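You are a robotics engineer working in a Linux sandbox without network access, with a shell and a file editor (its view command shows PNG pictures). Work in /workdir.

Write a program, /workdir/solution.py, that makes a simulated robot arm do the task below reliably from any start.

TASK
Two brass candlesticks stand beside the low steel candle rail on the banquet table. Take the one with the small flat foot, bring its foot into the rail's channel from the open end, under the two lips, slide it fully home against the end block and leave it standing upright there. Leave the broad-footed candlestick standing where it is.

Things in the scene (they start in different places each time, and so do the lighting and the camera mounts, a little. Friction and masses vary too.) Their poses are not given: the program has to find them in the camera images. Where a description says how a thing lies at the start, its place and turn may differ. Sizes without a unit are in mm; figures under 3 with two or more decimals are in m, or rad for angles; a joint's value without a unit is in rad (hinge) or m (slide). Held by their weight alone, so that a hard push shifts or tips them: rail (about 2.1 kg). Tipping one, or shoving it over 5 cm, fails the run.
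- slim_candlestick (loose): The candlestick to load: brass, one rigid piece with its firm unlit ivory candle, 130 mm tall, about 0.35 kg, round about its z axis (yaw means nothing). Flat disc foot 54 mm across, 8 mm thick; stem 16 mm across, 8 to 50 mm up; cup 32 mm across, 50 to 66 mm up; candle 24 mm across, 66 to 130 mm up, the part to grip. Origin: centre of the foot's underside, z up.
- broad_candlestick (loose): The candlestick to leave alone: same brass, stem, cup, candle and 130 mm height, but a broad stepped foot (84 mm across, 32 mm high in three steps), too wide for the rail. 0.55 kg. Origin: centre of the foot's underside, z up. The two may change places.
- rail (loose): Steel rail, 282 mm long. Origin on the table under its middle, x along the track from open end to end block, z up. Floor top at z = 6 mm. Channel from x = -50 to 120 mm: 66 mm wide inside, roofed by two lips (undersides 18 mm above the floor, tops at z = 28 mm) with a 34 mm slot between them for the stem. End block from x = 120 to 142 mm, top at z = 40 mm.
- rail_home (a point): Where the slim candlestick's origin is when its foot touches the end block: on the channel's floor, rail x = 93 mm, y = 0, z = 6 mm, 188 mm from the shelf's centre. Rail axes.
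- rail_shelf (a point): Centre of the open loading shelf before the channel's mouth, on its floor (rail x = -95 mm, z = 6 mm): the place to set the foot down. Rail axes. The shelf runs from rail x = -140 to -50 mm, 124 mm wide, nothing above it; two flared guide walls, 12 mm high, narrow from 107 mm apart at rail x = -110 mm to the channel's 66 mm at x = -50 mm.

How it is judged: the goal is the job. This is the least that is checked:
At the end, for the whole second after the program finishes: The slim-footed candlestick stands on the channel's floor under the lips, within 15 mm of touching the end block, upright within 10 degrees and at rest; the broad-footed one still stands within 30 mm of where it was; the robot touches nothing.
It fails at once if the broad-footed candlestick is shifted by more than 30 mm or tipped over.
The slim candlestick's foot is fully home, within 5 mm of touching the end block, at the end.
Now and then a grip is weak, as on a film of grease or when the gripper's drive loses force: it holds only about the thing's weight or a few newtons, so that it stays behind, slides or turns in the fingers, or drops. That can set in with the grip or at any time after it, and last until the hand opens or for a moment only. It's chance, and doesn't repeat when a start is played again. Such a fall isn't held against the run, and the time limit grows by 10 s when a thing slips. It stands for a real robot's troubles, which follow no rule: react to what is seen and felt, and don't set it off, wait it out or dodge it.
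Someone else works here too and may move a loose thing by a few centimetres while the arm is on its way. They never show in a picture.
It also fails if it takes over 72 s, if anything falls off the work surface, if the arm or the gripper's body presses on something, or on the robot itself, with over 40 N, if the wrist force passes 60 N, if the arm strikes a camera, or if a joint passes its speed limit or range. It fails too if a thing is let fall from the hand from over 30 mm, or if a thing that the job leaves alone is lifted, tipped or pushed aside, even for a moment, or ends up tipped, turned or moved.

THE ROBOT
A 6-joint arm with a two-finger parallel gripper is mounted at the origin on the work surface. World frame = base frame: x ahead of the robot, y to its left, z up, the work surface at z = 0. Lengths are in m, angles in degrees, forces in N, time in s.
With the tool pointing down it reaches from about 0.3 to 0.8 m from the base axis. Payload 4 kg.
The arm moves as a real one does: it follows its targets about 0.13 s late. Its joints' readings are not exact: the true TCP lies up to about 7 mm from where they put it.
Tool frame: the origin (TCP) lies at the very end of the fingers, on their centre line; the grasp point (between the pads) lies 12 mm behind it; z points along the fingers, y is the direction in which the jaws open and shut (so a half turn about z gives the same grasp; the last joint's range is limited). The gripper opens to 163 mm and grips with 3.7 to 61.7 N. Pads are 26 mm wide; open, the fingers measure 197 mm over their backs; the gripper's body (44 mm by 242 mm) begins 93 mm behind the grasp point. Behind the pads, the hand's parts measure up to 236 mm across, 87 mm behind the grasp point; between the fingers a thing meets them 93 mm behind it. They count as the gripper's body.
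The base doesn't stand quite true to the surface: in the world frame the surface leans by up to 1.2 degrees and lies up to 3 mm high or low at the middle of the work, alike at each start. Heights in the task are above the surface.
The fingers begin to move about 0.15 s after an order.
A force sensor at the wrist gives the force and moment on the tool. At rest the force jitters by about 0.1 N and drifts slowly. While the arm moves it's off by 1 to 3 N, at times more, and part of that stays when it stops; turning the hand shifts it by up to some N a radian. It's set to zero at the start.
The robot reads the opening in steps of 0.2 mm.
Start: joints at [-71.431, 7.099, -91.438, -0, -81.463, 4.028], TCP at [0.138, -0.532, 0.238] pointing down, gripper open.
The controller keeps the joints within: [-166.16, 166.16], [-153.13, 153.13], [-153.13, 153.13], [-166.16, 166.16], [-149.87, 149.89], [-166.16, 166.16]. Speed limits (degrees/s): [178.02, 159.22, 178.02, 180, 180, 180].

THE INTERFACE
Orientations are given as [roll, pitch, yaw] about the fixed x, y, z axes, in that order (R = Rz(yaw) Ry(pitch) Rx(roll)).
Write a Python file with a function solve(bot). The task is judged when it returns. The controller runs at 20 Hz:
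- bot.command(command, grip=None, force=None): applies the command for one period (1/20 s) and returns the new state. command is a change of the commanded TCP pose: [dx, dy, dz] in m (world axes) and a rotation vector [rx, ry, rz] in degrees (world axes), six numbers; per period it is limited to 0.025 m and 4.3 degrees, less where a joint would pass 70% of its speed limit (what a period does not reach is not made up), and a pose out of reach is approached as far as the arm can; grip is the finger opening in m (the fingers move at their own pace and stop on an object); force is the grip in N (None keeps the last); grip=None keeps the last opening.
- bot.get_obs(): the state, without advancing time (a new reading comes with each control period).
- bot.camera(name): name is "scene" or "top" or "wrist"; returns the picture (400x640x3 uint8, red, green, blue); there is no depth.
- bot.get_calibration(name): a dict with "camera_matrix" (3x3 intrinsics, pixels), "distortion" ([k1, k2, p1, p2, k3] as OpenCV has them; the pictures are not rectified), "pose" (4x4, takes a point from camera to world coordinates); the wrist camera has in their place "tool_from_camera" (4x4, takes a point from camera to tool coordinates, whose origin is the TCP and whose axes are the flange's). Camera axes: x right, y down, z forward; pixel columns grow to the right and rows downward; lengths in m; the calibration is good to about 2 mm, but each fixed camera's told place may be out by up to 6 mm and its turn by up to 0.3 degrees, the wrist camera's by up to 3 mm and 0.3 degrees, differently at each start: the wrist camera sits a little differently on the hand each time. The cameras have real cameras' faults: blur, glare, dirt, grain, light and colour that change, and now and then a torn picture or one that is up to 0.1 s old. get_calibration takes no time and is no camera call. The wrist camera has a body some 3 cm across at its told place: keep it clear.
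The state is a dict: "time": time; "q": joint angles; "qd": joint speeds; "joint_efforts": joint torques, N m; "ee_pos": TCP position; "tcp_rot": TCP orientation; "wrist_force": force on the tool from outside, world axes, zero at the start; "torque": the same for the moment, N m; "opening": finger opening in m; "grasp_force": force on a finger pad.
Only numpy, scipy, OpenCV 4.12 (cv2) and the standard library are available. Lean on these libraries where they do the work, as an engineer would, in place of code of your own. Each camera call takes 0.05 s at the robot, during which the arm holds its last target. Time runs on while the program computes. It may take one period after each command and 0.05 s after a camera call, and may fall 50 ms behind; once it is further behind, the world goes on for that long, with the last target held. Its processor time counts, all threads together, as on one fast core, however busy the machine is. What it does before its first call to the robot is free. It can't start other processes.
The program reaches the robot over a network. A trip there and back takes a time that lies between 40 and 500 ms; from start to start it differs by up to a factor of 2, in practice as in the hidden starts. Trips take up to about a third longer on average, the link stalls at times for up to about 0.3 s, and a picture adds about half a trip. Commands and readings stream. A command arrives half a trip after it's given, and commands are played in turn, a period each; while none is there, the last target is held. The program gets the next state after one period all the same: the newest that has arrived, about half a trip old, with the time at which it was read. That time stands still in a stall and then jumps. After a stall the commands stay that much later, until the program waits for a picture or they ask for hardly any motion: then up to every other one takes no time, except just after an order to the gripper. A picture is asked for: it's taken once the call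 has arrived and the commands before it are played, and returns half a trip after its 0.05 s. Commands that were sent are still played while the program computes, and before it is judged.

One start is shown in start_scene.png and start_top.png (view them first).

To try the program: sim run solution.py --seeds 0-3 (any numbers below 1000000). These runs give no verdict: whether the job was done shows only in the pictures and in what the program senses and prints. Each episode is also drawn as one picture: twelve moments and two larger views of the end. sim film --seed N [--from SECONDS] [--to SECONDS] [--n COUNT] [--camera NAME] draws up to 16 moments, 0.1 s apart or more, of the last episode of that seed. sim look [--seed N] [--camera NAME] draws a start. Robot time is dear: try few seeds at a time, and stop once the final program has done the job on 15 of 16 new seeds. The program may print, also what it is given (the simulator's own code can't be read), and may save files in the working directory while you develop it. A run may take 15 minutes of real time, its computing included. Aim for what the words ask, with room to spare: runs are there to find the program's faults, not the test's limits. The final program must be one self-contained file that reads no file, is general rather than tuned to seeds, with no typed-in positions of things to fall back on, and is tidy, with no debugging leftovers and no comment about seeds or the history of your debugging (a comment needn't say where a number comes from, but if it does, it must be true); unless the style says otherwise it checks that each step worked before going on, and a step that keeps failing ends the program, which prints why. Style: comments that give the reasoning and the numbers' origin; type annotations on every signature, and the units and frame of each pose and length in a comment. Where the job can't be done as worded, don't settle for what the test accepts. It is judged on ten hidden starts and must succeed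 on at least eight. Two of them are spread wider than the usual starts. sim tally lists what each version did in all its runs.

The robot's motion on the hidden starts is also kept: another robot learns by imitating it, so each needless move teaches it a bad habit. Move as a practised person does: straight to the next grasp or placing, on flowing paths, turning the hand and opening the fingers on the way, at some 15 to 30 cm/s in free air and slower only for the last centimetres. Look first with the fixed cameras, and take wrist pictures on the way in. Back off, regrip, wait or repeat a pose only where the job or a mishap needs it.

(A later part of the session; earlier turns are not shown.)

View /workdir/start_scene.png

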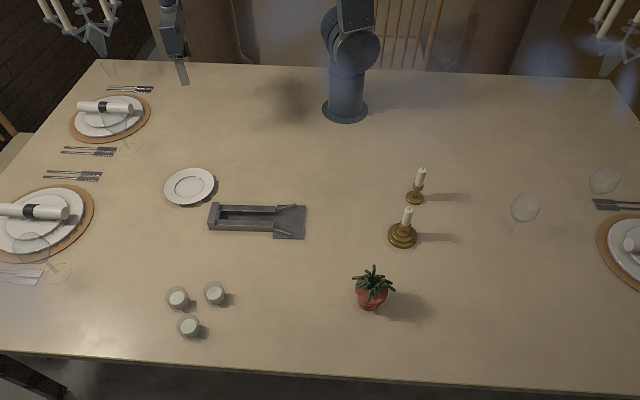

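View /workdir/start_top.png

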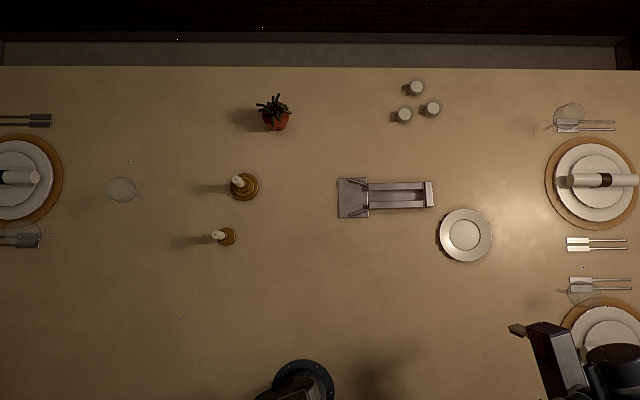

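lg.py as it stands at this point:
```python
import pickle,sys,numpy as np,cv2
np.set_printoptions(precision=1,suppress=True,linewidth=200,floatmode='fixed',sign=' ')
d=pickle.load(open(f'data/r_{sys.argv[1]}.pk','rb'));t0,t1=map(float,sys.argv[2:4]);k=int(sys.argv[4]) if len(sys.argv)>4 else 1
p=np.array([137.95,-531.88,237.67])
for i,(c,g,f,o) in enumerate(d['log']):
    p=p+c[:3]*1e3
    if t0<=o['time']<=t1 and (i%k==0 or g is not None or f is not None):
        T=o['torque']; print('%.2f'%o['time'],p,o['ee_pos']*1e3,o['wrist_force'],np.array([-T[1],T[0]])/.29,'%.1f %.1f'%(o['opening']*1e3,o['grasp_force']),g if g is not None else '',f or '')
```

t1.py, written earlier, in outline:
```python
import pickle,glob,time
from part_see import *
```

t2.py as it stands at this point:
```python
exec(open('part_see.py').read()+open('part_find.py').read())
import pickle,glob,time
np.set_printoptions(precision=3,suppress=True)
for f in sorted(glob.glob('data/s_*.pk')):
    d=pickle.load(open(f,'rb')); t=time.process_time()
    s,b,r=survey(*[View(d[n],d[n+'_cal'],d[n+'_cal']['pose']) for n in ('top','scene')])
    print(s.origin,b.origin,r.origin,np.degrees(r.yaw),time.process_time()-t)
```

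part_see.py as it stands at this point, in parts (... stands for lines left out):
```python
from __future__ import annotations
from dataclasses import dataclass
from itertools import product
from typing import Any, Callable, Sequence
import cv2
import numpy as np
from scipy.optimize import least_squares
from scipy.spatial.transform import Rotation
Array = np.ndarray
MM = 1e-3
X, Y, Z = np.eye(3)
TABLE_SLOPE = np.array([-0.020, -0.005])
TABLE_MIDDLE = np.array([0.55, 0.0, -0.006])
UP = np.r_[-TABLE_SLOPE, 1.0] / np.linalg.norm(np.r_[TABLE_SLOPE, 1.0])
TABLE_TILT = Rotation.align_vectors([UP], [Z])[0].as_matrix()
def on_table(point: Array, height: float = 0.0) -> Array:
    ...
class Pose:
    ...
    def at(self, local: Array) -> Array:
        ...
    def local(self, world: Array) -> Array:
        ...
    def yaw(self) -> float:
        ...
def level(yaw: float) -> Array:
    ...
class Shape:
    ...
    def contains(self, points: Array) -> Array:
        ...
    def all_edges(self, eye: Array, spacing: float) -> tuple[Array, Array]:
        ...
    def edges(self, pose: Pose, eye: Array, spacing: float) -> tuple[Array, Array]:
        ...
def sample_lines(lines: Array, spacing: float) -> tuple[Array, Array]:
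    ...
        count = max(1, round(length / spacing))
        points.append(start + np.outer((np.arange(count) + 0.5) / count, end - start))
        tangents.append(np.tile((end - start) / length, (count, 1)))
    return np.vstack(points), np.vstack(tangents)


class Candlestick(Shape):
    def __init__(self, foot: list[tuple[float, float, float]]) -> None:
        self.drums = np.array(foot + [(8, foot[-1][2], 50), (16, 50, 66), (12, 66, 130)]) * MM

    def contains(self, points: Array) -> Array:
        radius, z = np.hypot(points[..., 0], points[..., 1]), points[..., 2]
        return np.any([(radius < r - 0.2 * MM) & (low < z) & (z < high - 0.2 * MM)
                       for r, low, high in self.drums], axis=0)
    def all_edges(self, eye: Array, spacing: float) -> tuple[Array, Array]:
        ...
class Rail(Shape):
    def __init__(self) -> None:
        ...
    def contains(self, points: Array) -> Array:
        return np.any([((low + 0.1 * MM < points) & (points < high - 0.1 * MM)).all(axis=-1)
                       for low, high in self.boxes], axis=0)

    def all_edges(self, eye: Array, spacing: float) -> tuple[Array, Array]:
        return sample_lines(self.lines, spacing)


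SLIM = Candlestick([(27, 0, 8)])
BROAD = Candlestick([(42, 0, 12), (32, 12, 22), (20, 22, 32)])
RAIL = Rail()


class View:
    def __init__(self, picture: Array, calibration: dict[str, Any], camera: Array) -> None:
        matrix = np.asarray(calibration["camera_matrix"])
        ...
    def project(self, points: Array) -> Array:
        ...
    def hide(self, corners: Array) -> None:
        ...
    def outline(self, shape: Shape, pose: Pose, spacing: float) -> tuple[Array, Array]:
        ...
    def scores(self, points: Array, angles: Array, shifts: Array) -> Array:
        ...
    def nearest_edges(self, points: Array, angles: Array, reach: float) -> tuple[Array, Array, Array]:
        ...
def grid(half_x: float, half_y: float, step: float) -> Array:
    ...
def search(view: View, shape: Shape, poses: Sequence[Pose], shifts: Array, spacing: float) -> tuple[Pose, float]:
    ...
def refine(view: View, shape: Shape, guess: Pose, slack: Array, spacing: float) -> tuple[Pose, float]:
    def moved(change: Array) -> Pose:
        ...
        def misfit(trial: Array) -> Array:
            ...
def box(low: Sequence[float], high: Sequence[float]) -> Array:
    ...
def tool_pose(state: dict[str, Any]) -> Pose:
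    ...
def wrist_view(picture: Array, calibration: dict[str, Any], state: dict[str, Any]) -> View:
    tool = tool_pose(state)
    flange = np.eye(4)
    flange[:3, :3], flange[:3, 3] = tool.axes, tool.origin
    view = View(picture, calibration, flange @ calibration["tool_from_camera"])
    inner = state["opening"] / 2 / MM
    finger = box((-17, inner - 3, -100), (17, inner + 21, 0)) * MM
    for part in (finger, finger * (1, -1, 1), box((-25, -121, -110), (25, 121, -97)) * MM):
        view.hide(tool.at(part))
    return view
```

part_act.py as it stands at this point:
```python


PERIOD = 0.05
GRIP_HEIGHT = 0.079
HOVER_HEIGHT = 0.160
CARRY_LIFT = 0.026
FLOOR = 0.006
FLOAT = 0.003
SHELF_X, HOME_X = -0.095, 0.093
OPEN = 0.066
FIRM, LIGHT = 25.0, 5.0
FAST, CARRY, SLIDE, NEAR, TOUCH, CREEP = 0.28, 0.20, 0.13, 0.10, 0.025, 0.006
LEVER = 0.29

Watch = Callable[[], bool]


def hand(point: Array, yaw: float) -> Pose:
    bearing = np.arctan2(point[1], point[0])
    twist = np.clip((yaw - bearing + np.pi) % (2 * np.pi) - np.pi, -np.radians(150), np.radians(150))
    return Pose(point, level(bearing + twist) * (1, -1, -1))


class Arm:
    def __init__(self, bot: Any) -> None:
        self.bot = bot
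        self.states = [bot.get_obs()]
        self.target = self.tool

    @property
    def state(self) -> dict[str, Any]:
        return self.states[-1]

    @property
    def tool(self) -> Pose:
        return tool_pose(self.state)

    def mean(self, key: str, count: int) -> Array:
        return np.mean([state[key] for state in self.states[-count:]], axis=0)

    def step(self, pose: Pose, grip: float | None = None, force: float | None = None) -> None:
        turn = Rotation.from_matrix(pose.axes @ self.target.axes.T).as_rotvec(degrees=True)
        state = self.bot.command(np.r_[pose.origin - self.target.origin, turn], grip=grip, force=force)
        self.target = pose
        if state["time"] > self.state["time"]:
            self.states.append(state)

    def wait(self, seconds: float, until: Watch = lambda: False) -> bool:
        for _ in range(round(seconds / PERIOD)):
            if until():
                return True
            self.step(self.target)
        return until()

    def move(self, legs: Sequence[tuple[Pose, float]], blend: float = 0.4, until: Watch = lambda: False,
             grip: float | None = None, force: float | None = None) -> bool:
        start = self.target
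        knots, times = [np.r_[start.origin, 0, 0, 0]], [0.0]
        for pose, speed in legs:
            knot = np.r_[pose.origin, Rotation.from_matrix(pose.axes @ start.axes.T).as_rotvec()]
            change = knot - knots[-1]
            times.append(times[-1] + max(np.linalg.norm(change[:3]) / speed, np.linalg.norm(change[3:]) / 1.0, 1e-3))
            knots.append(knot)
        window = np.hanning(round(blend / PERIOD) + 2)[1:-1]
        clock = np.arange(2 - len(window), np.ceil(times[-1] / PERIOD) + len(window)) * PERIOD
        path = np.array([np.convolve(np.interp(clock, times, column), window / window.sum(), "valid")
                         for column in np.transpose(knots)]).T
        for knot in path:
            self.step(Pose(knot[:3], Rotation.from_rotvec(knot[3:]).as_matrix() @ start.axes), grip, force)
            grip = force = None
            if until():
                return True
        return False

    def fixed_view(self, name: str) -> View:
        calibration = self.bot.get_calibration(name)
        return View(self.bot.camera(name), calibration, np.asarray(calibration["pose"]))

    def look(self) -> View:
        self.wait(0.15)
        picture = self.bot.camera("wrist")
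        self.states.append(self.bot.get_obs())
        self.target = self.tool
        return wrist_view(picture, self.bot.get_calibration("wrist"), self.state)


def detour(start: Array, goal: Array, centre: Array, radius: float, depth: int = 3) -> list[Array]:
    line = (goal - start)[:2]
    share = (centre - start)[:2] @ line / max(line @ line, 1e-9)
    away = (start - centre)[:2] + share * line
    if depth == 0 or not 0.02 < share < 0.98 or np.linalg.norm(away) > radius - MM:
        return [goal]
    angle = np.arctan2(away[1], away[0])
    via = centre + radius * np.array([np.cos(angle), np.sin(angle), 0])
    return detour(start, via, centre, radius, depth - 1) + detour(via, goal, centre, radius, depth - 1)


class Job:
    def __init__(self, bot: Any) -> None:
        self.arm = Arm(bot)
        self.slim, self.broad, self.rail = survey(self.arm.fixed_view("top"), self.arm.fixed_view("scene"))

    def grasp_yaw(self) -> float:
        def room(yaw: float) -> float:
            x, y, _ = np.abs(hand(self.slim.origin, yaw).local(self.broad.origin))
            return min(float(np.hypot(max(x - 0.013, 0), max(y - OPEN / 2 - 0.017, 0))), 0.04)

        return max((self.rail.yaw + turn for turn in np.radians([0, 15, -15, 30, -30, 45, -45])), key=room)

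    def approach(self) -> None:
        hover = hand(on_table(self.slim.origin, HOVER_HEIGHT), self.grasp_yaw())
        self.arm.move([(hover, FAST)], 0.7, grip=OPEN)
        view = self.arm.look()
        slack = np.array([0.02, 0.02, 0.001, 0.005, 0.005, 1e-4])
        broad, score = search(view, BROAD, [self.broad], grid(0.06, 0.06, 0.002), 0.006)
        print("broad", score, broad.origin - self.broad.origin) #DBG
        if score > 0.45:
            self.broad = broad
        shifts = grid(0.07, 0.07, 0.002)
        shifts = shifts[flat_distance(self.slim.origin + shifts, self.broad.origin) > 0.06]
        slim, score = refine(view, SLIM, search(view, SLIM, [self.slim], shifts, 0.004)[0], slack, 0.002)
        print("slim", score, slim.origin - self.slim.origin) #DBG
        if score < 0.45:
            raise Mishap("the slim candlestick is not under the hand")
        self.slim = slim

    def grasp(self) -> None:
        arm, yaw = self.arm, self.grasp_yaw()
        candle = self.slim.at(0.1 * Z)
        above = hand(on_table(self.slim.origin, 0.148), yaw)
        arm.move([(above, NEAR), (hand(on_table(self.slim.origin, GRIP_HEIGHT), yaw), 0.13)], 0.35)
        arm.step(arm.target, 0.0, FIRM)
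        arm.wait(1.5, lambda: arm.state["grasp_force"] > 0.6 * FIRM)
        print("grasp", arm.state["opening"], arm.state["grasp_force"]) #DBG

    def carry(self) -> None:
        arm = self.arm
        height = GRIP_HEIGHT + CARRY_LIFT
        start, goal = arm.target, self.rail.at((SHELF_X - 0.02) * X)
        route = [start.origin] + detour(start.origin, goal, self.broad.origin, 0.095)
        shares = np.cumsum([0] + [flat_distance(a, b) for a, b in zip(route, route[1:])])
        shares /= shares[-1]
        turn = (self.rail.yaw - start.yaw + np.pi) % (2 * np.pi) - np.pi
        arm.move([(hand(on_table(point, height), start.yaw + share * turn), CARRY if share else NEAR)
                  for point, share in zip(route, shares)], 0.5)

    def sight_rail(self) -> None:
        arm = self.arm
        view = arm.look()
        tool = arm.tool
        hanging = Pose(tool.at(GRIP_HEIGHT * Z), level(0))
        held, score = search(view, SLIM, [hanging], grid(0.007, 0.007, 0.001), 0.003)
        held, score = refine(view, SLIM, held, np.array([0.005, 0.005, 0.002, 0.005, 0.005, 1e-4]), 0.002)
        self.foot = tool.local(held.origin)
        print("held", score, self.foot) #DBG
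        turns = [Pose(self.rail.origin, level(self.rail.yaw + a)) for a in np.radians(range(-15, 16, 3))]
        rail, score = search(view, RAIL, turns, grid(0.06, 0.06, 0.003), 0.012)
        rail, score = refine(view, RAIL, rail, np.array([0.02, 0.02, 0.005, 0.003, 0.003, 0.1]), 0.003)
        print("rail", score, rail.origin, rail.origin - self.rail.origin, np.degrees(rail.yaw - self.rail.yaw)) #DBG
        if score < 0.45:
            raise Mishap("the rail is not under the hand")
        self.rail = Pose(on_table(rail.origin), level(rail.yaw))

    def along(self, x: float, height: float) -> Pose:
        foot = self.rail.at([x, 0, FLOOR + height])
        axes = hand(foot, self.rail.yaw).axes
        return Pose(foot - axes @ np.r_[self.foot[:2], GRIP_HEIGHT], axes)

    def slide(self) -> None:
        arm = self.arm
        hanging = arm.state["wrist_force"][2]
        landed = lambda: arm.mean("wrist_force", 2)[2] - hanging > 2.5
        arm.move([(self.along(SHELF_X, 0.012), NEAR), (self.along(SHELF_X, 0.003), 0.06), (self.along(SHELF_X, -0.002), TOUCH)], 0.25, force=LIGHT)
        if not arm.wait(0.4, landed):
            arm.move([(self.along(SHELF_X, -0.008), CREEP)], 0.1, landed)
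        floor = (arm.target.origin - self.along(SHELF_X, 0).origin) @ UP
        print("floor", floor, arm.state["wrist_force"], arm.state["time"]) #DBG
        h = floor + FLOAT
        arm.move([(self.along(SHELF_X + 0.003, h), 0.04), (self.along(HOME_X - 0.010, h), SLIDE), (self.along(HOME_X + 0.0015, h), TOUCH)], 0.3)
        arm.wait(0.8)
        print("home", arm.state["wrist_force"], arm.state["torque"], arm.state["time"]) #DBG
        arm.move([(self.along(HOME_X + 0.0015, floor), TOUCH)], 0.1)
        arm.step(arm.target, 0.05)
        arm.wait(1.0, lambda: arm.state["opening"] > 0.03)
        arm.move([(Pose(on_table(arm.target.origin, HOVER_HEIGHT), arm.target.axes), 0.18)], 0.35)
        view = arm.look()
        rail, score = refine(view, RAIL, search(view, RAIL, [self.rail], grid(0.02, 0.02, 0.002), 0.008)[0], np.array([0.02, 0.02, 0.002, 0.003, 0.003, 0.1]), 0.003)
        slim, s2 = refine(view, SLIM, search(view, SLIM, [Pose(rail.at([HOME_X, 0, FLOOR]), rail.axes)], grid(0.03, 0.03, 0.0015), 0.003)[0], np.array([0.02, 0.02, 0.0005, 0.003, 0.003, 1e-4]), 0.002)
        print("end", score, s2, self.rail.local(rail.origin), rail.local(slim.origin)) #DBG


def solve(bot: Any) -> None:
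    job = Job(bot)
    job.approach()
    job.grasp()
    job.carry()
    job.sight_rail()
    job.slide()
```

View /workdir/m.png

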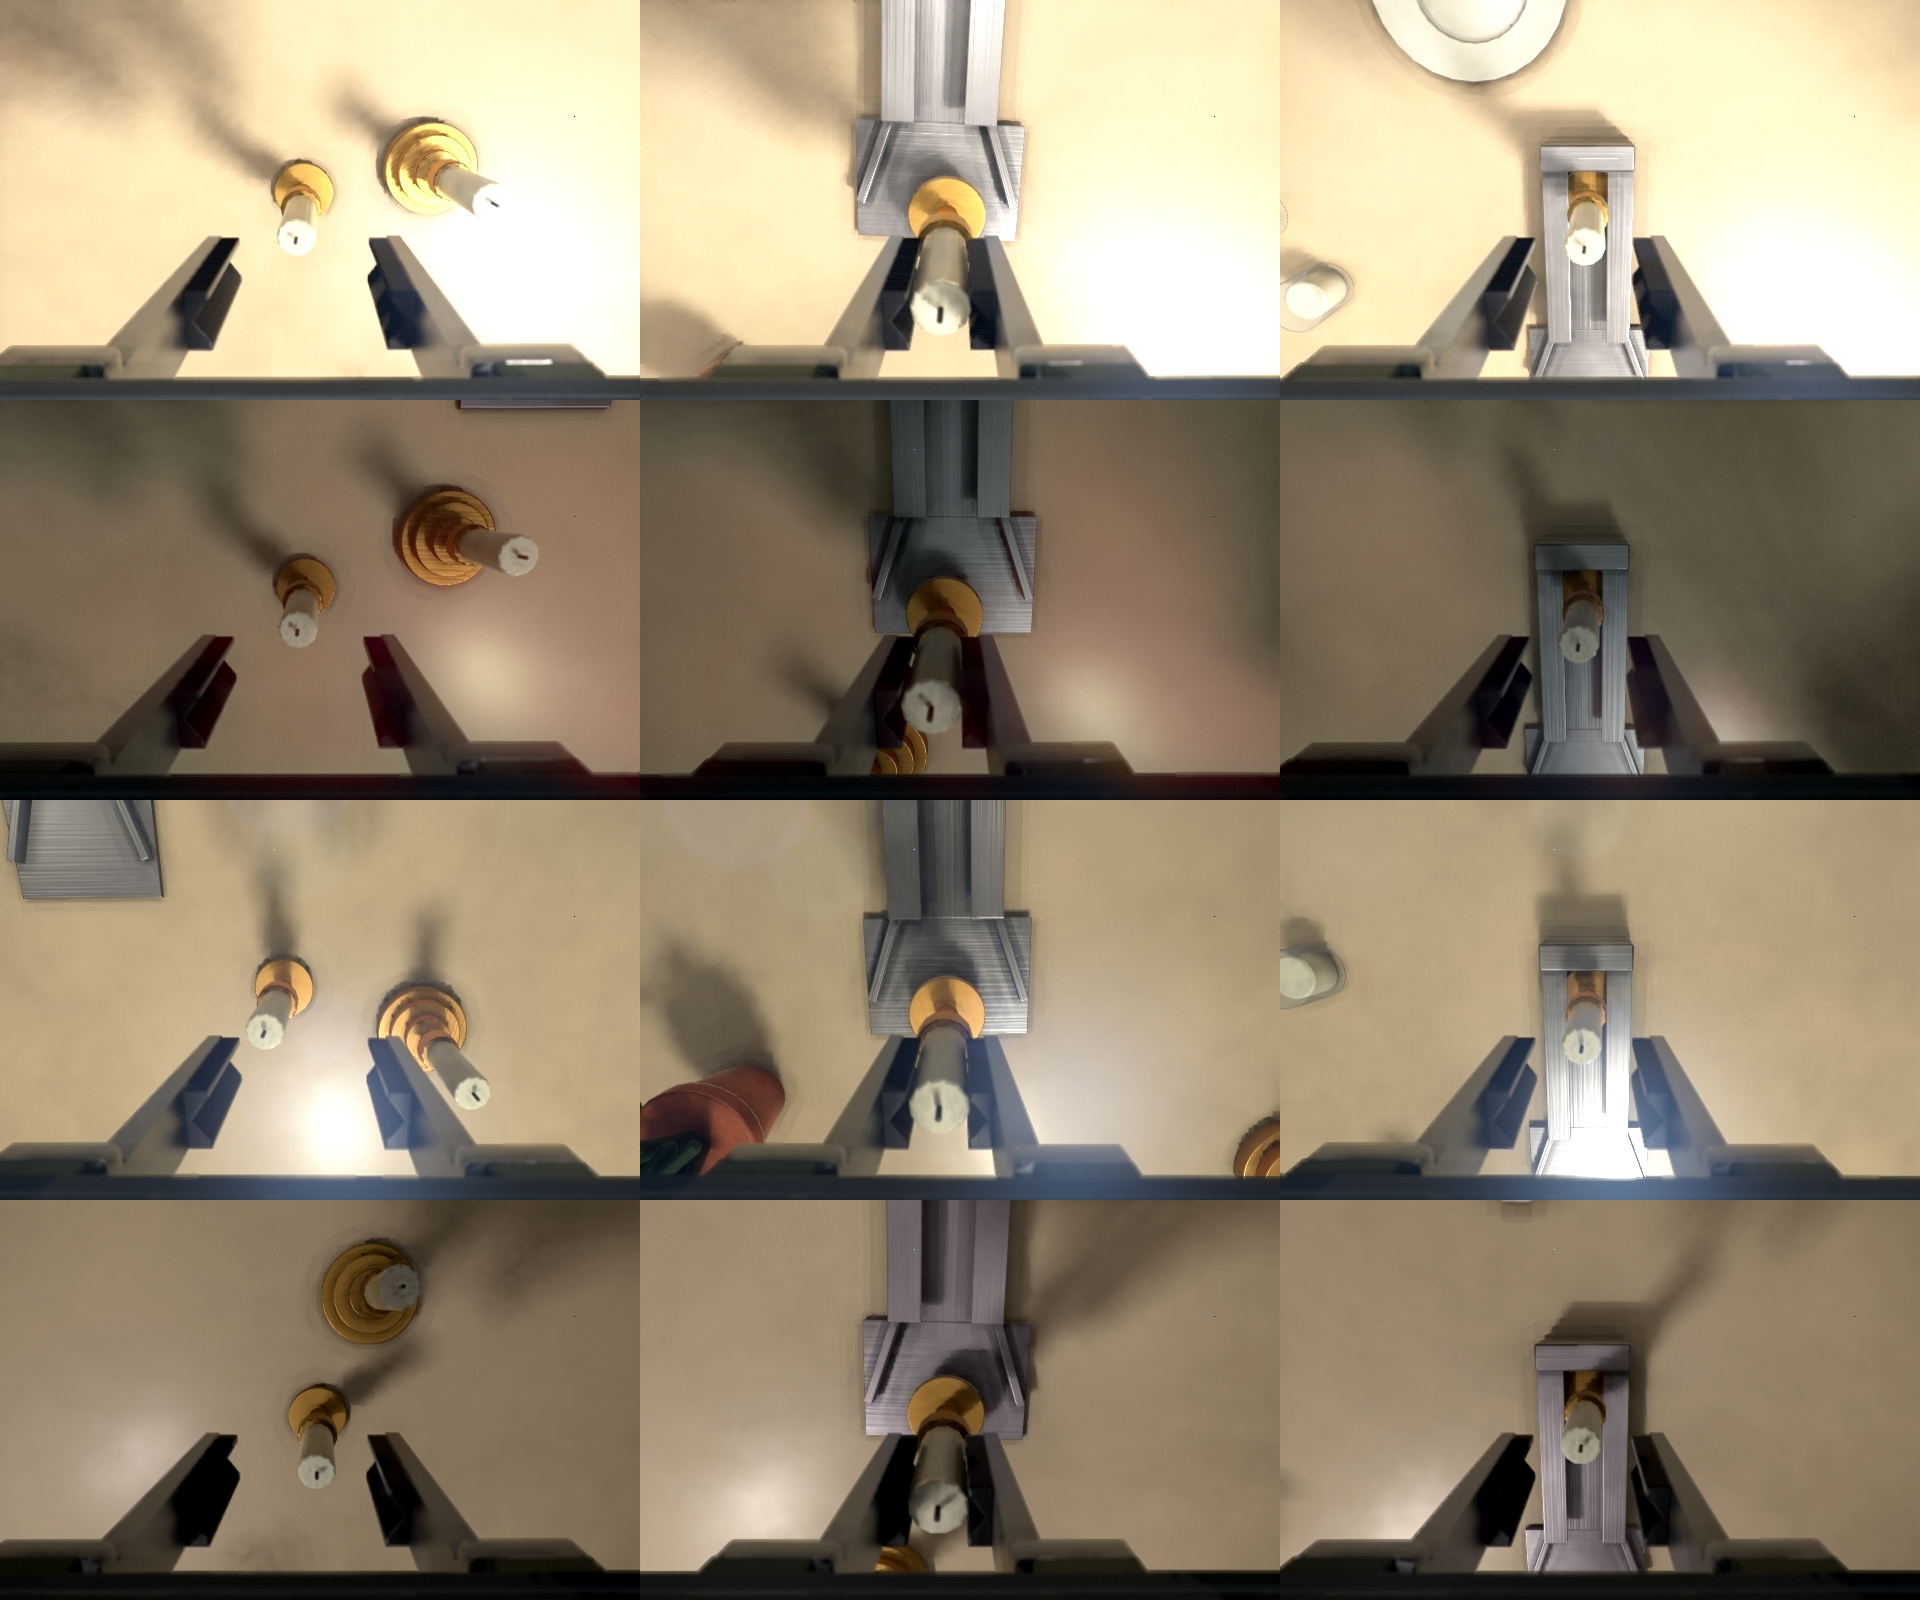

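```bash
cd /workdir; python3 - <<'E'
s=open('part_see.py').read()
s=s.replace('''    def __init__(self, foot: list[tuple[float, float, float]]) -> None:
        self.drums = np.array(foot + [(8, foot[-1][2], 50), (16, 50, 66), (12, 66, 130)]) * MM''','''    def __init__(self, *lower: tuple[float, float, float]) -> None:
        self.drums = np.array([*lower, (16, 50, 66), (12, 66, 130)]) * MM''')
s=s.replace('''SLIM = Candlestick([(27, 0, 8)])
BROAD = Candlestick([(42, 0, 12), (32, 12, 22), (20, 22, 32)])''','''SLIM = Candlestick((27, 0, 8), (8, 8, 50))
SLIM_ABOVE_LIPS = Candlestick()
BROAD = Candlestick((42, 0, 12), (32, 12, 22), (20, 22, 32), (8, 32, 50))''')
s=s.replace('''    finger = box((-17, inner - 3, -100), (17, inner + 21, 0)) * MM
    for part in (finger, finger * (1, -1, 1), box((-25, -121, -110), (25, 121, -97)) * MM):''','''    finger = box((-15, inner + 1, -100), (15, inner + 20, 0)) * MM
    for part in (finger, finger * (1, -1, 1), box((-22, -121, -120), (22, 121, -103)) * MM):''')
open('part_see.py','w').write(s)
s=open('part_act.py').read()
s=s.replace('''        floor = (arm.target.origin - self.along(SHELF_X, 0).origin) @ UP''','''        floor = (arm.tool.origin - self.along(SHELF_X, 0).origin) @ UP''')
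s=s.replace('''TOUCH)], 0.3)
        arm.wait(0.8)''','''TOUCH)], 0.3, force=FIRM)
        arm.wait(0.6)''')
s=s.replace("FIRM, LIGHT = 25.0","FIRM, LIGHT = 22.0").replace("self.along(HOME_X + 0.0015, floor), TOUCH)], 0.1)","self.along(HOME_X + 0.0015, floor), TOUCH)], 0.1)")
s=s.replace('''refine(view, SLIM, search(view, SLIM, [Pose(rail.at([HOME_X, 0, FLOOR]), rail.axes)], grid(0.03, 0.03, 0.0015)''','''refine(view, SLIM_ABOVE_LIPS, search(view, SLIM_ABOVE_LIPS, [Pose(rail.at([HOME_X, 0, FLOOR]), rail.axes)], grid(0.015, 0.015, 0.001)''')
s=s.replace('''np.array([0.005, 0.005, 0.002, 0.005, 0.005, 1e-4]), 0.002)
        self.foot''','''np.array([0.005, 0.005, 0.003, 0.05, 0.05, 1e-4]), 0.002)
        print("tilt", np.degrees(held.axes[:, 2] @ tool.axes)) #DBG
        self.foot''')
open('part_act.py','w').write(s)
E
cat part_see.py part_find.py part_act.py harness.py > dev.py; sim run dev.py --seeds 4-11
```

```text
seed 4: ran (17.68 s, 0.68 s of it while the program computed)
  peaks (forces smoothed over 0.04 s; joint_speed as a share of its limit): {'wrist_N': 18.08, 'joint_speed': 0.28}
  printed:
    survey 0.7291834119340064 0.5732757025108277
    broad 0.7349871155843569 [ 0.008  -0.006  -0.0001]
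    slim 0.7512709673713235 [ 0.0051 -0.0049 -0.003 ]
    grasp 0.023530000000000002 21.96696013212204
    tilt [ -0.2292   0.4781 -57.2933]
    held 0.7532912890116373 [-0.0005 -0.0007  0.0825]
    rail 0.8295559235150806 [ 0.6438 -0.0376 -0.0097] [ 0.0038 -0.0046 -0.0021] 0.34203050176581096
    floor -0.0013773624448759959 [0.126  0.0079 1.8013] 11.25
    home [ 1.0869  3.6413 -2.4212] [ 0.8778 -0.2691 -0.0039] 14.125
    end 0.7967788742952026 0.7793711973040292 [-0.0016 -0.     -0.0039] [ 0.0903 -0.0005  0.006 ]
    log 77417522
seed 5: ran (19.12 s, 0.7 s of it while the program computed)
  peaks (forces smoothed over 0.04 s; joint_speed as a share of its limit): {'wrist_N': 12.53, 'joint_speed': 0.29}
  printed:
    survey 0.6503671458069707 0.4438988296170572
    broad 0.6561513190721944 [ 0.    -0.006  0.   ]
    slim 0.7591982947455512 [ 0.0003 -0.004  -0.0054]
    grasp 0.023530000000000002 21.94934070110321
    tilt [ -0.849    0.4679 -57.2876]
    held 0.7717663344516549 [0.0007 0.     0.0817]
    rail 0.805173380391581 [ 0.6412 -0.2278 -0.0071] [-0.0038 -0.0018 -0.0003] -0.32087891316978373
    floor 0.0020981795282467596 [-1.4406  0.4031 10.8854] 12.425
    home [ 0.2357  1.8073 -2.5423] [ 0.5348 -0.1248 -0.0164] 15.2583
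    end 0.8070566719825115 0.7419020406315836 [-0.0002  0.0011 -0.0006] [ 0.0895 -0.0013  0.0036]
    log 77417512
seed 6: ran (16.66 s, 0.81 s of it while the program computed)
  peaks (forces smoothed over 0.04 s; joint_speed as a share of its limit): {'wrist_N': 8.99, 'joint_speed': 0.29}
  printed:
    survey 0.6047281345850986 0.4719493645394105
    broad 0.6097682886730039 [ 0.002 -0.004 -0.   ]
    slim 0.5115397383527058 [ 0.0029 -0.0008 -0.0006]
    grasp 0.023530000000000002 21.967353522777557
    tilt [ -0.9474   0.7711 -57.2828]
    held 0.6797201208166174 [ 0.0001 -0.0004  0.0813]
    rail 0.75411072840674 [ 0.5411 -0.069  -0.0024] [-0.0009 -0.001   0.0031] -1.2020362629683872
    floor -0.0005313568950438626 [ 0.3228 -1.0706  3.1809] 10.4
    home [ 0.4291  3.3465 -2.99  ] [ 0.8965 -0.1102 -0.0214] 13.1833
    end 0.7337394513581929 0.6938128953569391 [-0.0012  0.001   0.0013] [ 0.0906 -0.0019  0.0057]
    log 77417520
seed 7: ran (19.06 s, 0.67 s of it while the program computed)
  peaks (forces smoothed over 0.04 s; joint_speed as a share of its limit): {'wrist_N': 9.78, 'joint_speed': 0.26}
  printed:
    survey 0.6951774812080491 0.5480383476001794
    broad 0.6901768429178587 [ 0.002 -0.002 -0.   ]
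    slim 0.7532867325676812 [ 0.0045 -0.0052 -0.0027]
    grasp 0.023530000000000002 21.998837292194366
    tilt [ -1.3211  -0.1253 -57.2804]
    held 0.779938684255591 [ 0.     -0.0004  0.0836]
    rail 0.8180803418993117 [ 0.5117 -0.2117 -0.0031] [ 0.0007 -0.0037  0.0011] 2.0185611590859622
    floor 0.0001608818937337341 [ 0.4261 -1.1652  6.6517] 12.5167
    home [ 0.8983  2.569  -2.567 ] [ 0.704  -0.228  -0.0037] 15.3583
    end 0.8255241293656198 0.696747039283454 [0.0006 0.0003 0.0028] [ 0.088  -0.0005  0.0028]
    log 77417512
seed 8: ran (17.99 s, 0.68 s of it while the program computed)
  peaks (forces smoothed over 0.04 s; joint_speed as a share of its limit): {'wrist_N': 7.39, 'joint_speed': 0.26}; upsets: ['slim_candlestick was moved 16 mm at 4.9 s']
  printed:
    survey 0.6973204882801526 0.6081275342225521
    broad 0.7760503859747023 [-0.002  0.     0.   ]
    slim 0.7246935088058998 [ 0.0068  0.0161 -0.0002]
    grasp 0.023530000000000002 22.094890773296356
    tilt [ -0.2919  -0.241  -57.2945]
    held 0.8214401761114886 [ 0.001  -0.0006  0.0811]
    rail 0.8096399471112543 [ 0.5619 -0.1508 -0.0039] [-0.0051  0.0022  0.0017] -2.5046876429632565
    floor 0.00019612774769836315 [0.3328 1.2562 6.455 ] 11.4083
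    home [-0.0744  3.1972 -2.9983] [ 0.7467  0.0867 -0.003 ] 14.2833
    end 0.8145506034777003 0.7515820821126302 [-0.0024  0.0019 -0.0006] [ 0.0908 -0.0016  0.0059]
    log 77524385
seed 9: ran (16.46 s, 0.73 s of it while the program computed)
  peaks (forces smoothed over 0.04 s; joint_speed as a share of its limit): {'wrist_N': 7.06, 'joint_speed': 0.22}; upsets: ['slim_candlestick was moved 22 mm at 4.2 s']
  printed:
    survey 0.5475304590906729 0.4514567303430794
    broad 0.6863753255208334 [ 0.    -0.008  0.   ]
    slim 0.765629540677714 [-0.0214 -0.0182  0.0003]
    grasp 0.023530000000000002 21.938153207302094
    tilt [ -0.7958   0.7011 -57.286 ]
    held 0.7346574061892811 [0.0004 0.0006 0.0793]
    rail 0.8273257532863753 [ 0.6251 -0.175  -0.0049] [-0.0059 -0.007   0.0019] 2.191448696685355
    floor -0.0006411143523868883 [ 0.5816 -0.1002  1.5584] 10.225
    home [-0.5445  2.6411 -3.9504] [0.8498 0.0678 0.0132] 12.9917
    end 0.7585711332917945 0.6992606903587639 [-0.0006  0.0013 -0.0005] [ 0.0902 -0.0013  0.006 ]
    log 77525434
seed 10: ran (19.01 s, 0.64 s of it while the program computed)
  peaks (forces smoothed over 0.04 s; joint_speed as a share of its limit): {'wrist_N': 9.71, 'joint_speed': 0.27}
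  printed:
    survey 0.7347834681121397 0.5738298472449812
    broad 0.7437588936941965 [ 0.008  -0.004  -0.0001]
    slim 0.7585571077134874 [ 0.0046 -0.0069 -0.0072]
    grasp 0.023530000000000002 21.961437463760376
    tilt [ -0.3323  -0.5091 -57.2926]
    held 0.8254646338852756 [ 0.001  -0.0011  0.0809]
    rail 0.8497790009731118 [ 0.5305 -0.2366 -0.005 ] [ 0.0015 -0.0066 -0.0006] -1.3929012482039713
    floor -0.00040262084304988215 [-0.0849 -0.1138  7.2983] 12.5333
    home [ 0.9109  2.8677 -3.8931] [ 0.7798 -0.277  -0.0233] 15.3583
    end 0.8129115673380161 0.7796380240157996 [0.0006 0.0003 0.0005] [ 0.0893 -0.0007  0.0058]
    log 77532357
seed 11: ran (18.48 s, 0.75 s of it while the program computed)
  peaks (forces smoothed over 0.04 s; joint_speed as a share of its limit): {'wrist_N': 10.54, 'joint_speed': 0.31}
  printed:
    survey 0.6717405722174846 0.4624046788334726
    broad 0.7435742959208872 [ 0.004   0.002  -0.0001]
    slim 0.7558611234029134 [ 0.0057  0.0035 -0.0013]
    grasp 0.023530000000000002 21.950560212135315
    tilt [ -0.2537  -0.2232 -57.2948]
    held 0.7164240656672297 [-0.0001  0.0006  0.0789]
    rail 0.8182773328807256 [ 0.5032 -0.1936 -0.0035] [0.0022 0.0024 0.0005] -2.1637116159034706
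    floor -0.00045161107416927227 [ 0.8755 -0.4619  6.7038] 12.0833
    home [ 1.4995  2.7559 -3.1153] [ 0.6959 -0.4487  0.0039] 14.8667
    end 0.8417248642235472 0.7718828179863062 [-0.0012 -0.0004 -0.0009] [ 0.0907 -0.0011  0.0057]
    log 77540314
seed 4 drawn, picture: /workdir/pics/film_27_4.png
seed 5 drawn, picture: /workdir/pics/film_27_5.png
seed 6 drawn, picture: /workdir/pics/film_27_6.png
seed 7 drawn, picture: /workdir/pics/film_27_7.png
seed 8 drawn, picture: /workdir/pics/film_27_8.png
seed 9 drawn, picture: /workdir/pics/film_27_9.png
seed 10 drawn, picture: /workdir/pics/film_27_10.png
seed 11 drawn, picture: /workdir/pics/film_27_11.png
8 run
```

```bash
cd /workdir; python3 lg.py 77532357 14.4 16.9; cat > t3.py <<'E'
from t1 import *
import sys
ims=[]
for t in sys.argv[1:]:
    d=pickle.load(open(f'data/r_{t}.pk','rb')); n,i,o=d['pics'][-1]; v=wrist_view(i,d['cal']['wrist'],o); T=tool_pose(o)
    g=Pose(on_table(T.at([-.093,0,.16])),level(T.yaw))
    rail,s=refine(v,RAIL,search(v,RAIL,[g],grid(.02,.02,.002),.008)[0],np.array([.02,.02,.002,.003,.003,.1]),.003)
    sl,s=refine(v,SLIM_ABOVE_LIPS,search(v,SLIM_ABOVE_LIPS,[Pose(rail.at([.093,0,.006]),rail.axes)],grid(.015,.015,.001),.003)[0],np.array([.02,.02,.0005,.003,.003,1e-4]),.002)
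    print(rail.local(sl.origin)*1e3)
    ims.append(draw(v,[(RAIL,rail),(SLIM,sl)],6)[130*6:280*6,255*6:360*6])
cv2.imwrite('m.png',np.vstack([np.hstack(ims[:3]),np.hstack(ims[3:])]))
E
python3 t3.py 77532357 77540314 77525434 77524385 77417522 77417520
```

View /workdir/m.png

```text
14.43 [ 505.8 -321.4   83.3] [ 516.9 -284.6   83.8] [-1.3  0.2 -5.2] [ 0.1  0.0] 23.5 22.0  
14.47 [ 505.4 -322.6   83.4] [ 515.1 -290.9   83.9] [ 0.7 -0.6 -5.3] [-0.0  0.0] 23.5 22.0  
14.53 [ 505.1 -323.7   83.4] [ 513.3 -297.0   83.9] [-0.9 -0.3 -4.1] [ 0.0 -0.1] 23.5 22.0  
14.57 [ 504.8 -324.6   83.4] [ 511.6 -302.9   84.0] [ 0.1 -0.3 -4.8] [ 0.0 -0.2] 23.5 22.0  
14.65 [ 504.7 -325.1   83.4] [ 509.4 -310.4   84.0] [-0.3 -0.3 -4.8] [ 0.0 -0.3] 23.5 22.0  
14.70 [ 504.6 -325.4   83.4] [ 508.3 -314.0   83.9] [-0.6 -0.1 -5.0] [-0.0 -0.3] 23.5 22.0  
14.75 [ 504.6 -325.4   83.4] [ 507.5 -316.5   83.9] [-0.6 -0.1 -4.5] [-0.0 -0.2] 23.5 22.0  
14.79 [ 504.6 -325.4   83.4] [ 507.0 -317.8   83.9] [-1.1  0.2 -5.6] [ 0.1 -0.1] 23.5 22.0  
14.84 [ 504.6 -325.4   83.4] [ 506.6 -319.0   83.9] [-0.0  0.6 -5.1] [ 0.0 -0.0] 23.5 22.0  
14.88 [ 504.6 -325.4   83.4] [ 506.4 -319.7   84.0] [ 0.1  0.1 -4.6] [-0.0  0.1] 23.5 22.0  
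14.93 [ 504.6 -325.4   83.4] [ 506.2 -320.7   84.1] [-0.5  0.3 -5.0] [ 0.1  0.1] 23.5 22.0  
15.00 [ 504.6 -325.4   83.4] [ 505.8 -322.4   84.3] [ 0.1  0.1 -4.9] [ 0.0 -0.0] 23.5 22.0  
15.05 [ 504.6 -325.4   83.4] [ 505.5 -323.5   84.4] [ 0.4  0.8 -4.4] [ 0.2  0.5] 23.5 22.0  
15.07 [ 504.6 -325.4   83.4] [ 505.5 -323.8   84.4] [ 0.1  0.9 -4.3] [ 0.4  0.8] 23.5 22.0  
15.07 [ 504.6 -325.4   83.4] [ 505.4 -324.0   84.4] [ 0.4  0.9 -3.8] [ 0.3  1.0] 23.5 22.0  
15.12 [ 504.6 -325.4   83.4] [ 505.2 -324.7   84.3] [ 1.0  1.7 -4.4] [ 0.6  1.9] 23.5 22.0  
15.24 [ 504.6 -325.4   83.4] [ 504.9 -325.4   84.2] [ 0.7  2.9 -4.1] [ 1.0  2.6] 23.5 22.0  
15.31 [ 504.6 -325.4   83.4] [ 504.9 -325.5   84.2] [ 0.8  3.0 -4.0] [ 1.0  2.6] 23.5 22.0  
15.36 [ 504.6 -325.4   83.4] [ 504.8 -325.5   84.2] [ 0.9  2.9 -3.9] [ 1.0  2.7] 23.5 22.0  
15.38 [ 504.6 -325.4   82.8] [ 504.8 -325.5   84.2] [ 0.8  3.0 -4.0] [ 1.0  2.6] 23.5 22.0  
15.43 [ 504.5 -325.4   81.5] [ 504.8 -325.5   84.2] [ 1.0  3.0 -4.0] [ 1.1  2.7] 23.5 22.0  
15.48 [ 504.5 -325.4   80.6] [ 504.8 -325.6   84.2] [ 1.1  3.0 -4.1] [ 1.1  2.8] 23.5 22.0  
15.53 [ 504.5 -325.4   80.4] [ 504.8 -325.6   84.2] [ 1.1  3.1 -4.2] [ 1.1  2.7] 23.5 22.0  
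15.60 [ 504.5 -325.4   80.4] [ 504.7 -325.7   84.2] [ 1.1  2.8 -4.0] [ 1.1  2.7] 23.5 22.0 0.05 
15.65 [ 504.5 -325.4   80.4] [ 504.7 -325.7   84.2] [ 1.2  2.9 -4.1] [ 1.1  2.6] 23.5 22.0  
15.70 [ 504.5 -325.4   80.4] [ 504.7 -325.7   84.2] [ 1.1  2.9 -4.1] [ 1.2  2.7] 23.5 22.0  
15.74 [ 504.5 -325.4   80.4] [ 504.7 -325.7   84.2] [ 1.1  2.9 -3.9] [ 1.2  2.7] 23.5 22.0  
15.76 [ 504.5 -325.4   80.4] [ 504.7 -325.7   84.1] [ 1.0  3.0 -3.8] [ 1.1  2.7] 23.5 22.0  
15.81 [ 504.5 -325.4   80.4] [ 504.6 -325.7   83.8] [ 1.2  2.7 -4.3] [ 1.1  2.8] 23.5 22.0  
15.90 [ 504.5 -325.4   80.4] [ 504.6 -325.8   82.8] [ 0.3  2.9 -4.3] [ 0.6  2.9] 23.5 22.0  
15.94 [ 504.5 -325.4   80.4] [ 504.8 -325.9   82.3] [ 0.5  2.6 -4.0] [ 0.7  2.8] 23.5 22.0  
15.98 [ 504.5 -325.4   80.4] [ 504.9 -326.0   82.1] [ 0.1  3.6 -0.8] [ 0.4  3.5] 23.5 22.0  
16.03 [ 504.5 -325.4   80.4] [ 505.0 -326.2   82.1] [-0.1  0.0  0.1] [-0.1  0.1] 25.0 0.0  
16.11 [ 504.5 -325.4   80.4] [ 505.3 -326.9   82.1] [ 0.2 -0.4 -0.1] [ 0.1  0.0] 35.7 0.0  
16.13 [ 504.5 -325.4   80.7] [ 505.3 -326.9   82.1] [-0.2 -0.0  0.1] [ 0.1 -0.0] 40.2 0.0  
16.13 [ 504.5 -325.4   82.2] [ 505.3 -326.9   82.1] [-0.2 -0.0  0.1] [ 0.1 -0.0] 40.2 0.0  
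16.18 [ 504.5 -325.4   85.6] [ 505.3 -326.9   82.1] [-0.1 -0.1  0.1] [ 0.0 -0.0] 46.5 0.0  
16.30 [ 504.5 -325.4   91.2] [ 505.3 -326.9   82.1] [-0.0  0.1 -0.1] [ 0.1  0.0] 49.8 0.0  
16.34 [ 504.5 -325.4   98.7] [ 505.3 -327.0   82.1] [-0.0  0.0 -0.2] [ 0.1  0.1] 50.0 0.0  
16.38 [ 504.5 -325.4  107.4] [ 505.4 -327.0   82.1] [-0.1 -0.0 -0.0] [ 0.1  0.0] 50.0 0.0  
16.44 [ 504.5 -325.4  116.4] [ 505.3 -326.9   82.0] [-0.0  0.1  0.2] [-0.0 -0.0] 50.0 0.0  
16.49 [ 504.5 -325.4  125.4] [ 505.1 -326.8   81.8] [ 0.1  0.2  0.0] [ 0.0 -0.0] 50.0 0.0  
16.53 [ 504.5 -325.4  134.2] [ 504.9 -326.7   81.6] [ 0.0  0.2  0.3] [ 0.1  0.0] 50.0 0.0  
16.58 [ 504.5 -325.4  142.2] [ 504.8 -326.7   81.5] [-0.1  0.1 -0.1] [ 0.1 -0.0] 50.0 0.0  
16.63 [ 504.5 -325.4  148.5] [ 504.7 -326.7   81.6] [ 0.1 -0.0 -0.2] [ 0.1  0.0] 50.0 0.0  
16.68 [ 504.5 -325.4  152.7] [ 503.9 -326.2   82.3] [-0.1  0.1  0.2] [ 0.2  0.0] 50.0 0.0  
16.73 [ 504.5 -325.4  154.9] [ 502.0 -325.2   84.7] [-0.4  0.5 -0.6] [ 0.0  0.1] 50.0 0.0  
16.78 [ 504.5 -325.4  155.7] [ 500.9 -324.6   89.9] [-0.1  1.7 -1.0] [-0.1  0.1] 50.0 0.0  
16.84 [ 504.5 -325.4  155.8] [ 501.4 -324.9   99.6] [-1.0  1.3 -0.7] [ 0.0  0.0] 50.0 0.0  
16.89 [ 504.5 -325.4  155.8] [ 502.6 -325.6  109.9] [ 0.0 -0.2  0.3] [ 0.1 -0.0] 50.0 0.0  
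[91.2 -0.5  5.8]
[90.9 -1.   5.8]
[91.  -1.3  6. ]
[90.8 -1.6  5.9]
[88.6 -0.6  5.9]
[91.4 -2.1  5.8]
```

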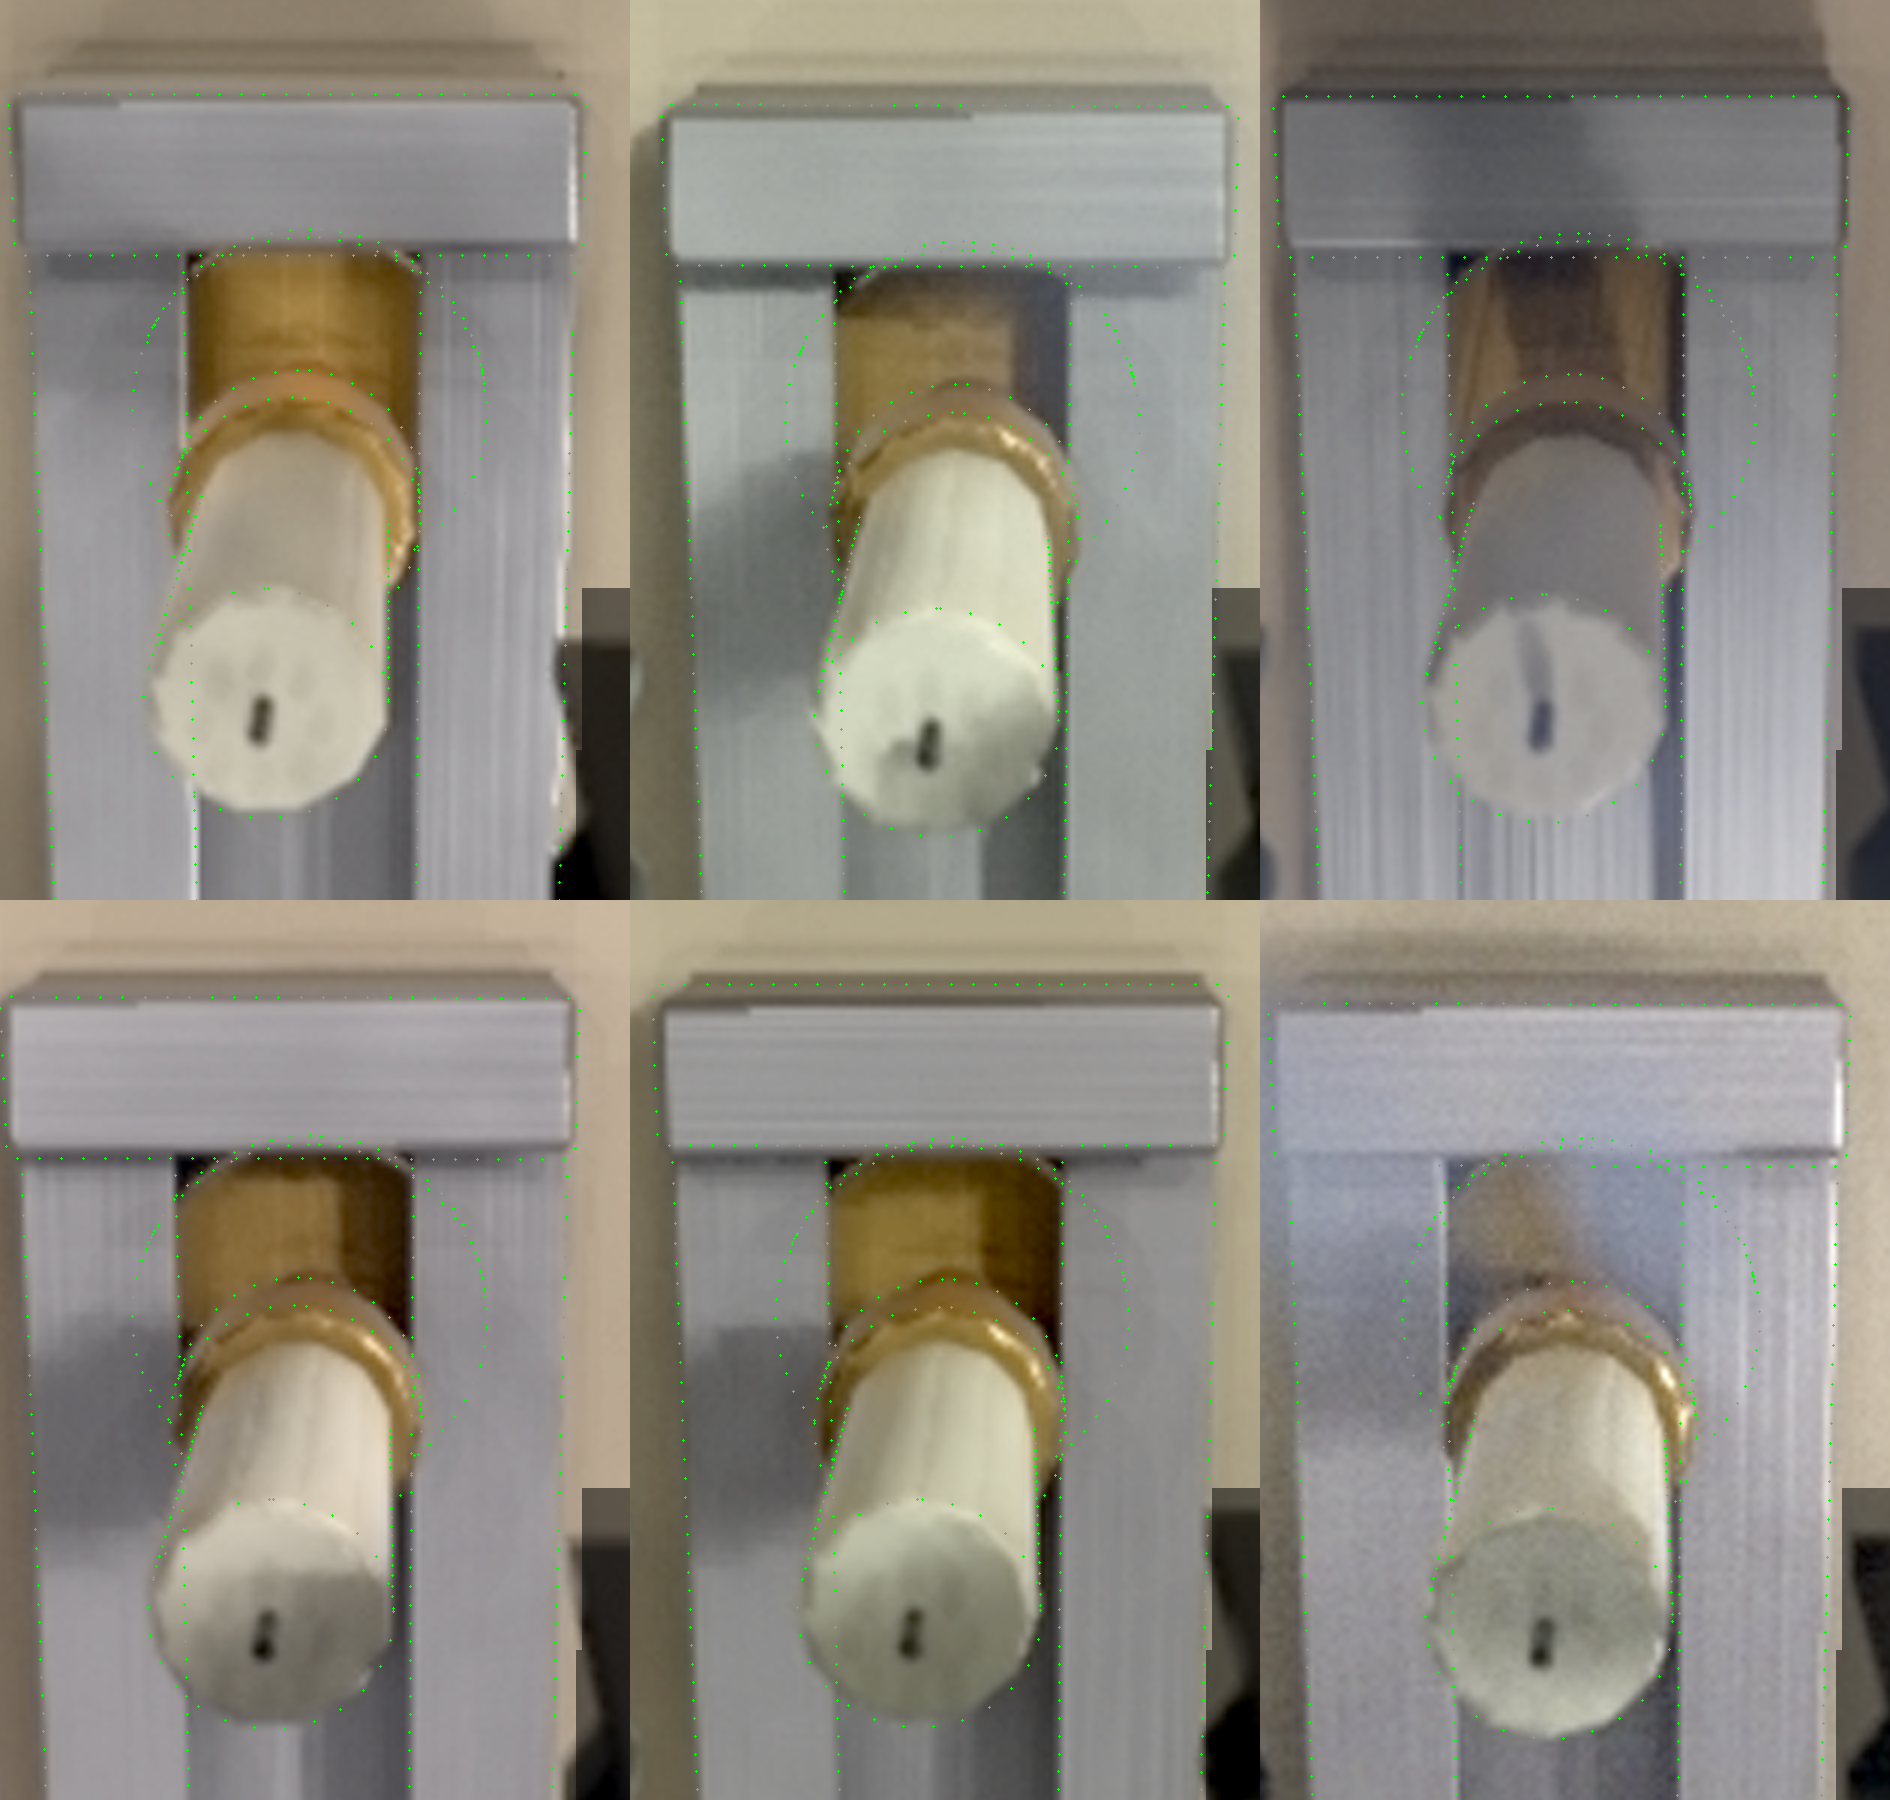

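```bash
cd /workdir; cat > st.py <<'E'
import pickle,glob,numpy as np
np.set_printoptions(precision=2,suppress=True,linewidth=200)
for f in sorted(glob.glob('data/r_*.pk')):
    d=pickle.load(open(f,'rb')); L=[o for c,g,fo,o in d['log']]; L=[o for a,o in zip(L,L[1:]) if o['time']>a['time']]
    W=[o for n,i,o in d['pics'] if n=='wrist']; t=np.array([o['time'] for o in L]); P=np.array([o['ee_pos'] for o in L]); F=np.array([o['wrist_force'] for o in L]); T=np.array([o['torque'] for o in L]); G=np.array([o['grasp_force'] for o in L])
    i0=np.argmax(G>15); i1=np.searchsorted(t,W[1]['time']); il=i0+np.argmax(P[i0:,2]>P[i0,2]+.002)
    base=F[i0-5:i0-1,2].mean(); fz=F[il:i1,2]-base
    m=lambda x,n: np.convolve(x,np.ones(n)/n,'valid')
    lat=np.hypot(m(T[il:i1,0],2),m(T[il:i1,1],2))/.29
    dz=F[(t>W[0]['time'])&(t<t[i0-3]),2]-W[0]['wrist_force'][2]
    print(f[-11:-3],'base %.1f W0 %.1f hang %.1f'%(base,W[0]['wrist_force'][2],W[1]['wrist_force'][2]),'max m3 %.1f m5 %.1f m8 %.1f'%tuple(m(fz,n).max() for n in(3,5,8)),'lat %.2f'%lat.max(),'desc %.1f'%dz.max(),'G',G[i0:i1].min().round(1),'t_hover %.1f'%W[0]['time'], [ (round(float(x),1),int(1e3*np.linalg.norm(P[np.searchsorted(t,x)]-W[0]['ee_pos']))) for x in (4.2,4.4,4.9)])
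E
python3 st.py
```

```text
76353867 base -0.4 W0 -0.1 hang -3.7 max m3 -2.0 m5 -2.2 m8 -2.3 lat 0.42 desc 0.9 G 25.0 t_hover 5.8 [(4.2, 280), (4.4, 225), (4.9, 76)]
76353872 base 0.3 W0 0.0 hang -4.3 max m3 -3.6 m5 -4.2 m8 -4.1 lat 0.67 desc 1.0 G 25.0 t_hover 5.9 [(4.2, 338), (4.4, 288), (4.9, 144)]
76353927 base 0.1 W0 0.1 hang -3.7 max m3 -3.0 m5 -3.0 m8 -3.2 lat 0.53 desc 1.1 G 25.0 t_hover 5.5 [(4.2, 214), (4.4, 159), (4.9, 27)]
76353960 base 0.3 W0 -0.0 hang -4.2 max m3 -2.9 m5 -3.3 m8 -3.6 lat 0.46 desc 1.3 G 25.0 t_hover 5.3 [(4.2, 161), (4.4, 115), (4.9, 0)]
77417512 base 0.0 W0 0.0 hang -3.1 max m3 -1.7 m5 -1.7 m8 -2.1 lat 0.49 desc 0.8 G 21.9 t_hover 6.2 [(4.2, 392), (4.4, 334), (4.9, 196)]
77417520 base 0.1 W0 0.2 hang -3.8 max m3 -2.5 m5 -2.7 m8 -3.0 lat 0.40 desc 1.9 G 22.0 t_hover 5.5 [(4.2, 183), (4.4, 125), (4.9, 14)]
77417522 base 0.2 W0 0.1 hang -2.8 max m3 -2.6 m5 -2.7 m8 -3.0 lat 0.40 desc 0.7 G 22.0 t_hover 5.7 [(4.2, 249), (4.4, 216), (4.9, 82)]
77524385 base -0.2 W0 -0.4 hang -3.4 max m3 -2.0 m5 -2.3 m8 -2.7 lat 0.43 desc 1.5 G 22.0 t_hover 5.7 [(4.2, 272), (4.4, 230), (4.9, 96)]
77525434 base 0.4 W0 -0.2 hang -5.0 max m3 -4.4 m5 -4.7 m8 -4.9 lat 0.52 desc 0.4 G 21.9 t_hover 5.1 [(4.2, 104), (4.4, 42), (4.9, 0)]
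77532357 base 0.1 W0 -0.4 hang -4.2 max m3 -3.5 m5 -3.7 m8 -4.3 lat 0.72 desc 1.9 G 22.0 t_hover 6.1 [(4.2, 335), (4.4, 280), (4.9, 98)]
77540314 base 0.3 W0 0.4 hang -3.5 max m3 -2.7 m5 -2.8 m8 -3.0 lat 0.64 desc 1.0 G 21.9 t_hover 5.9 [(4.2, 329), (4.4, 281), (4.9, 120)]
```

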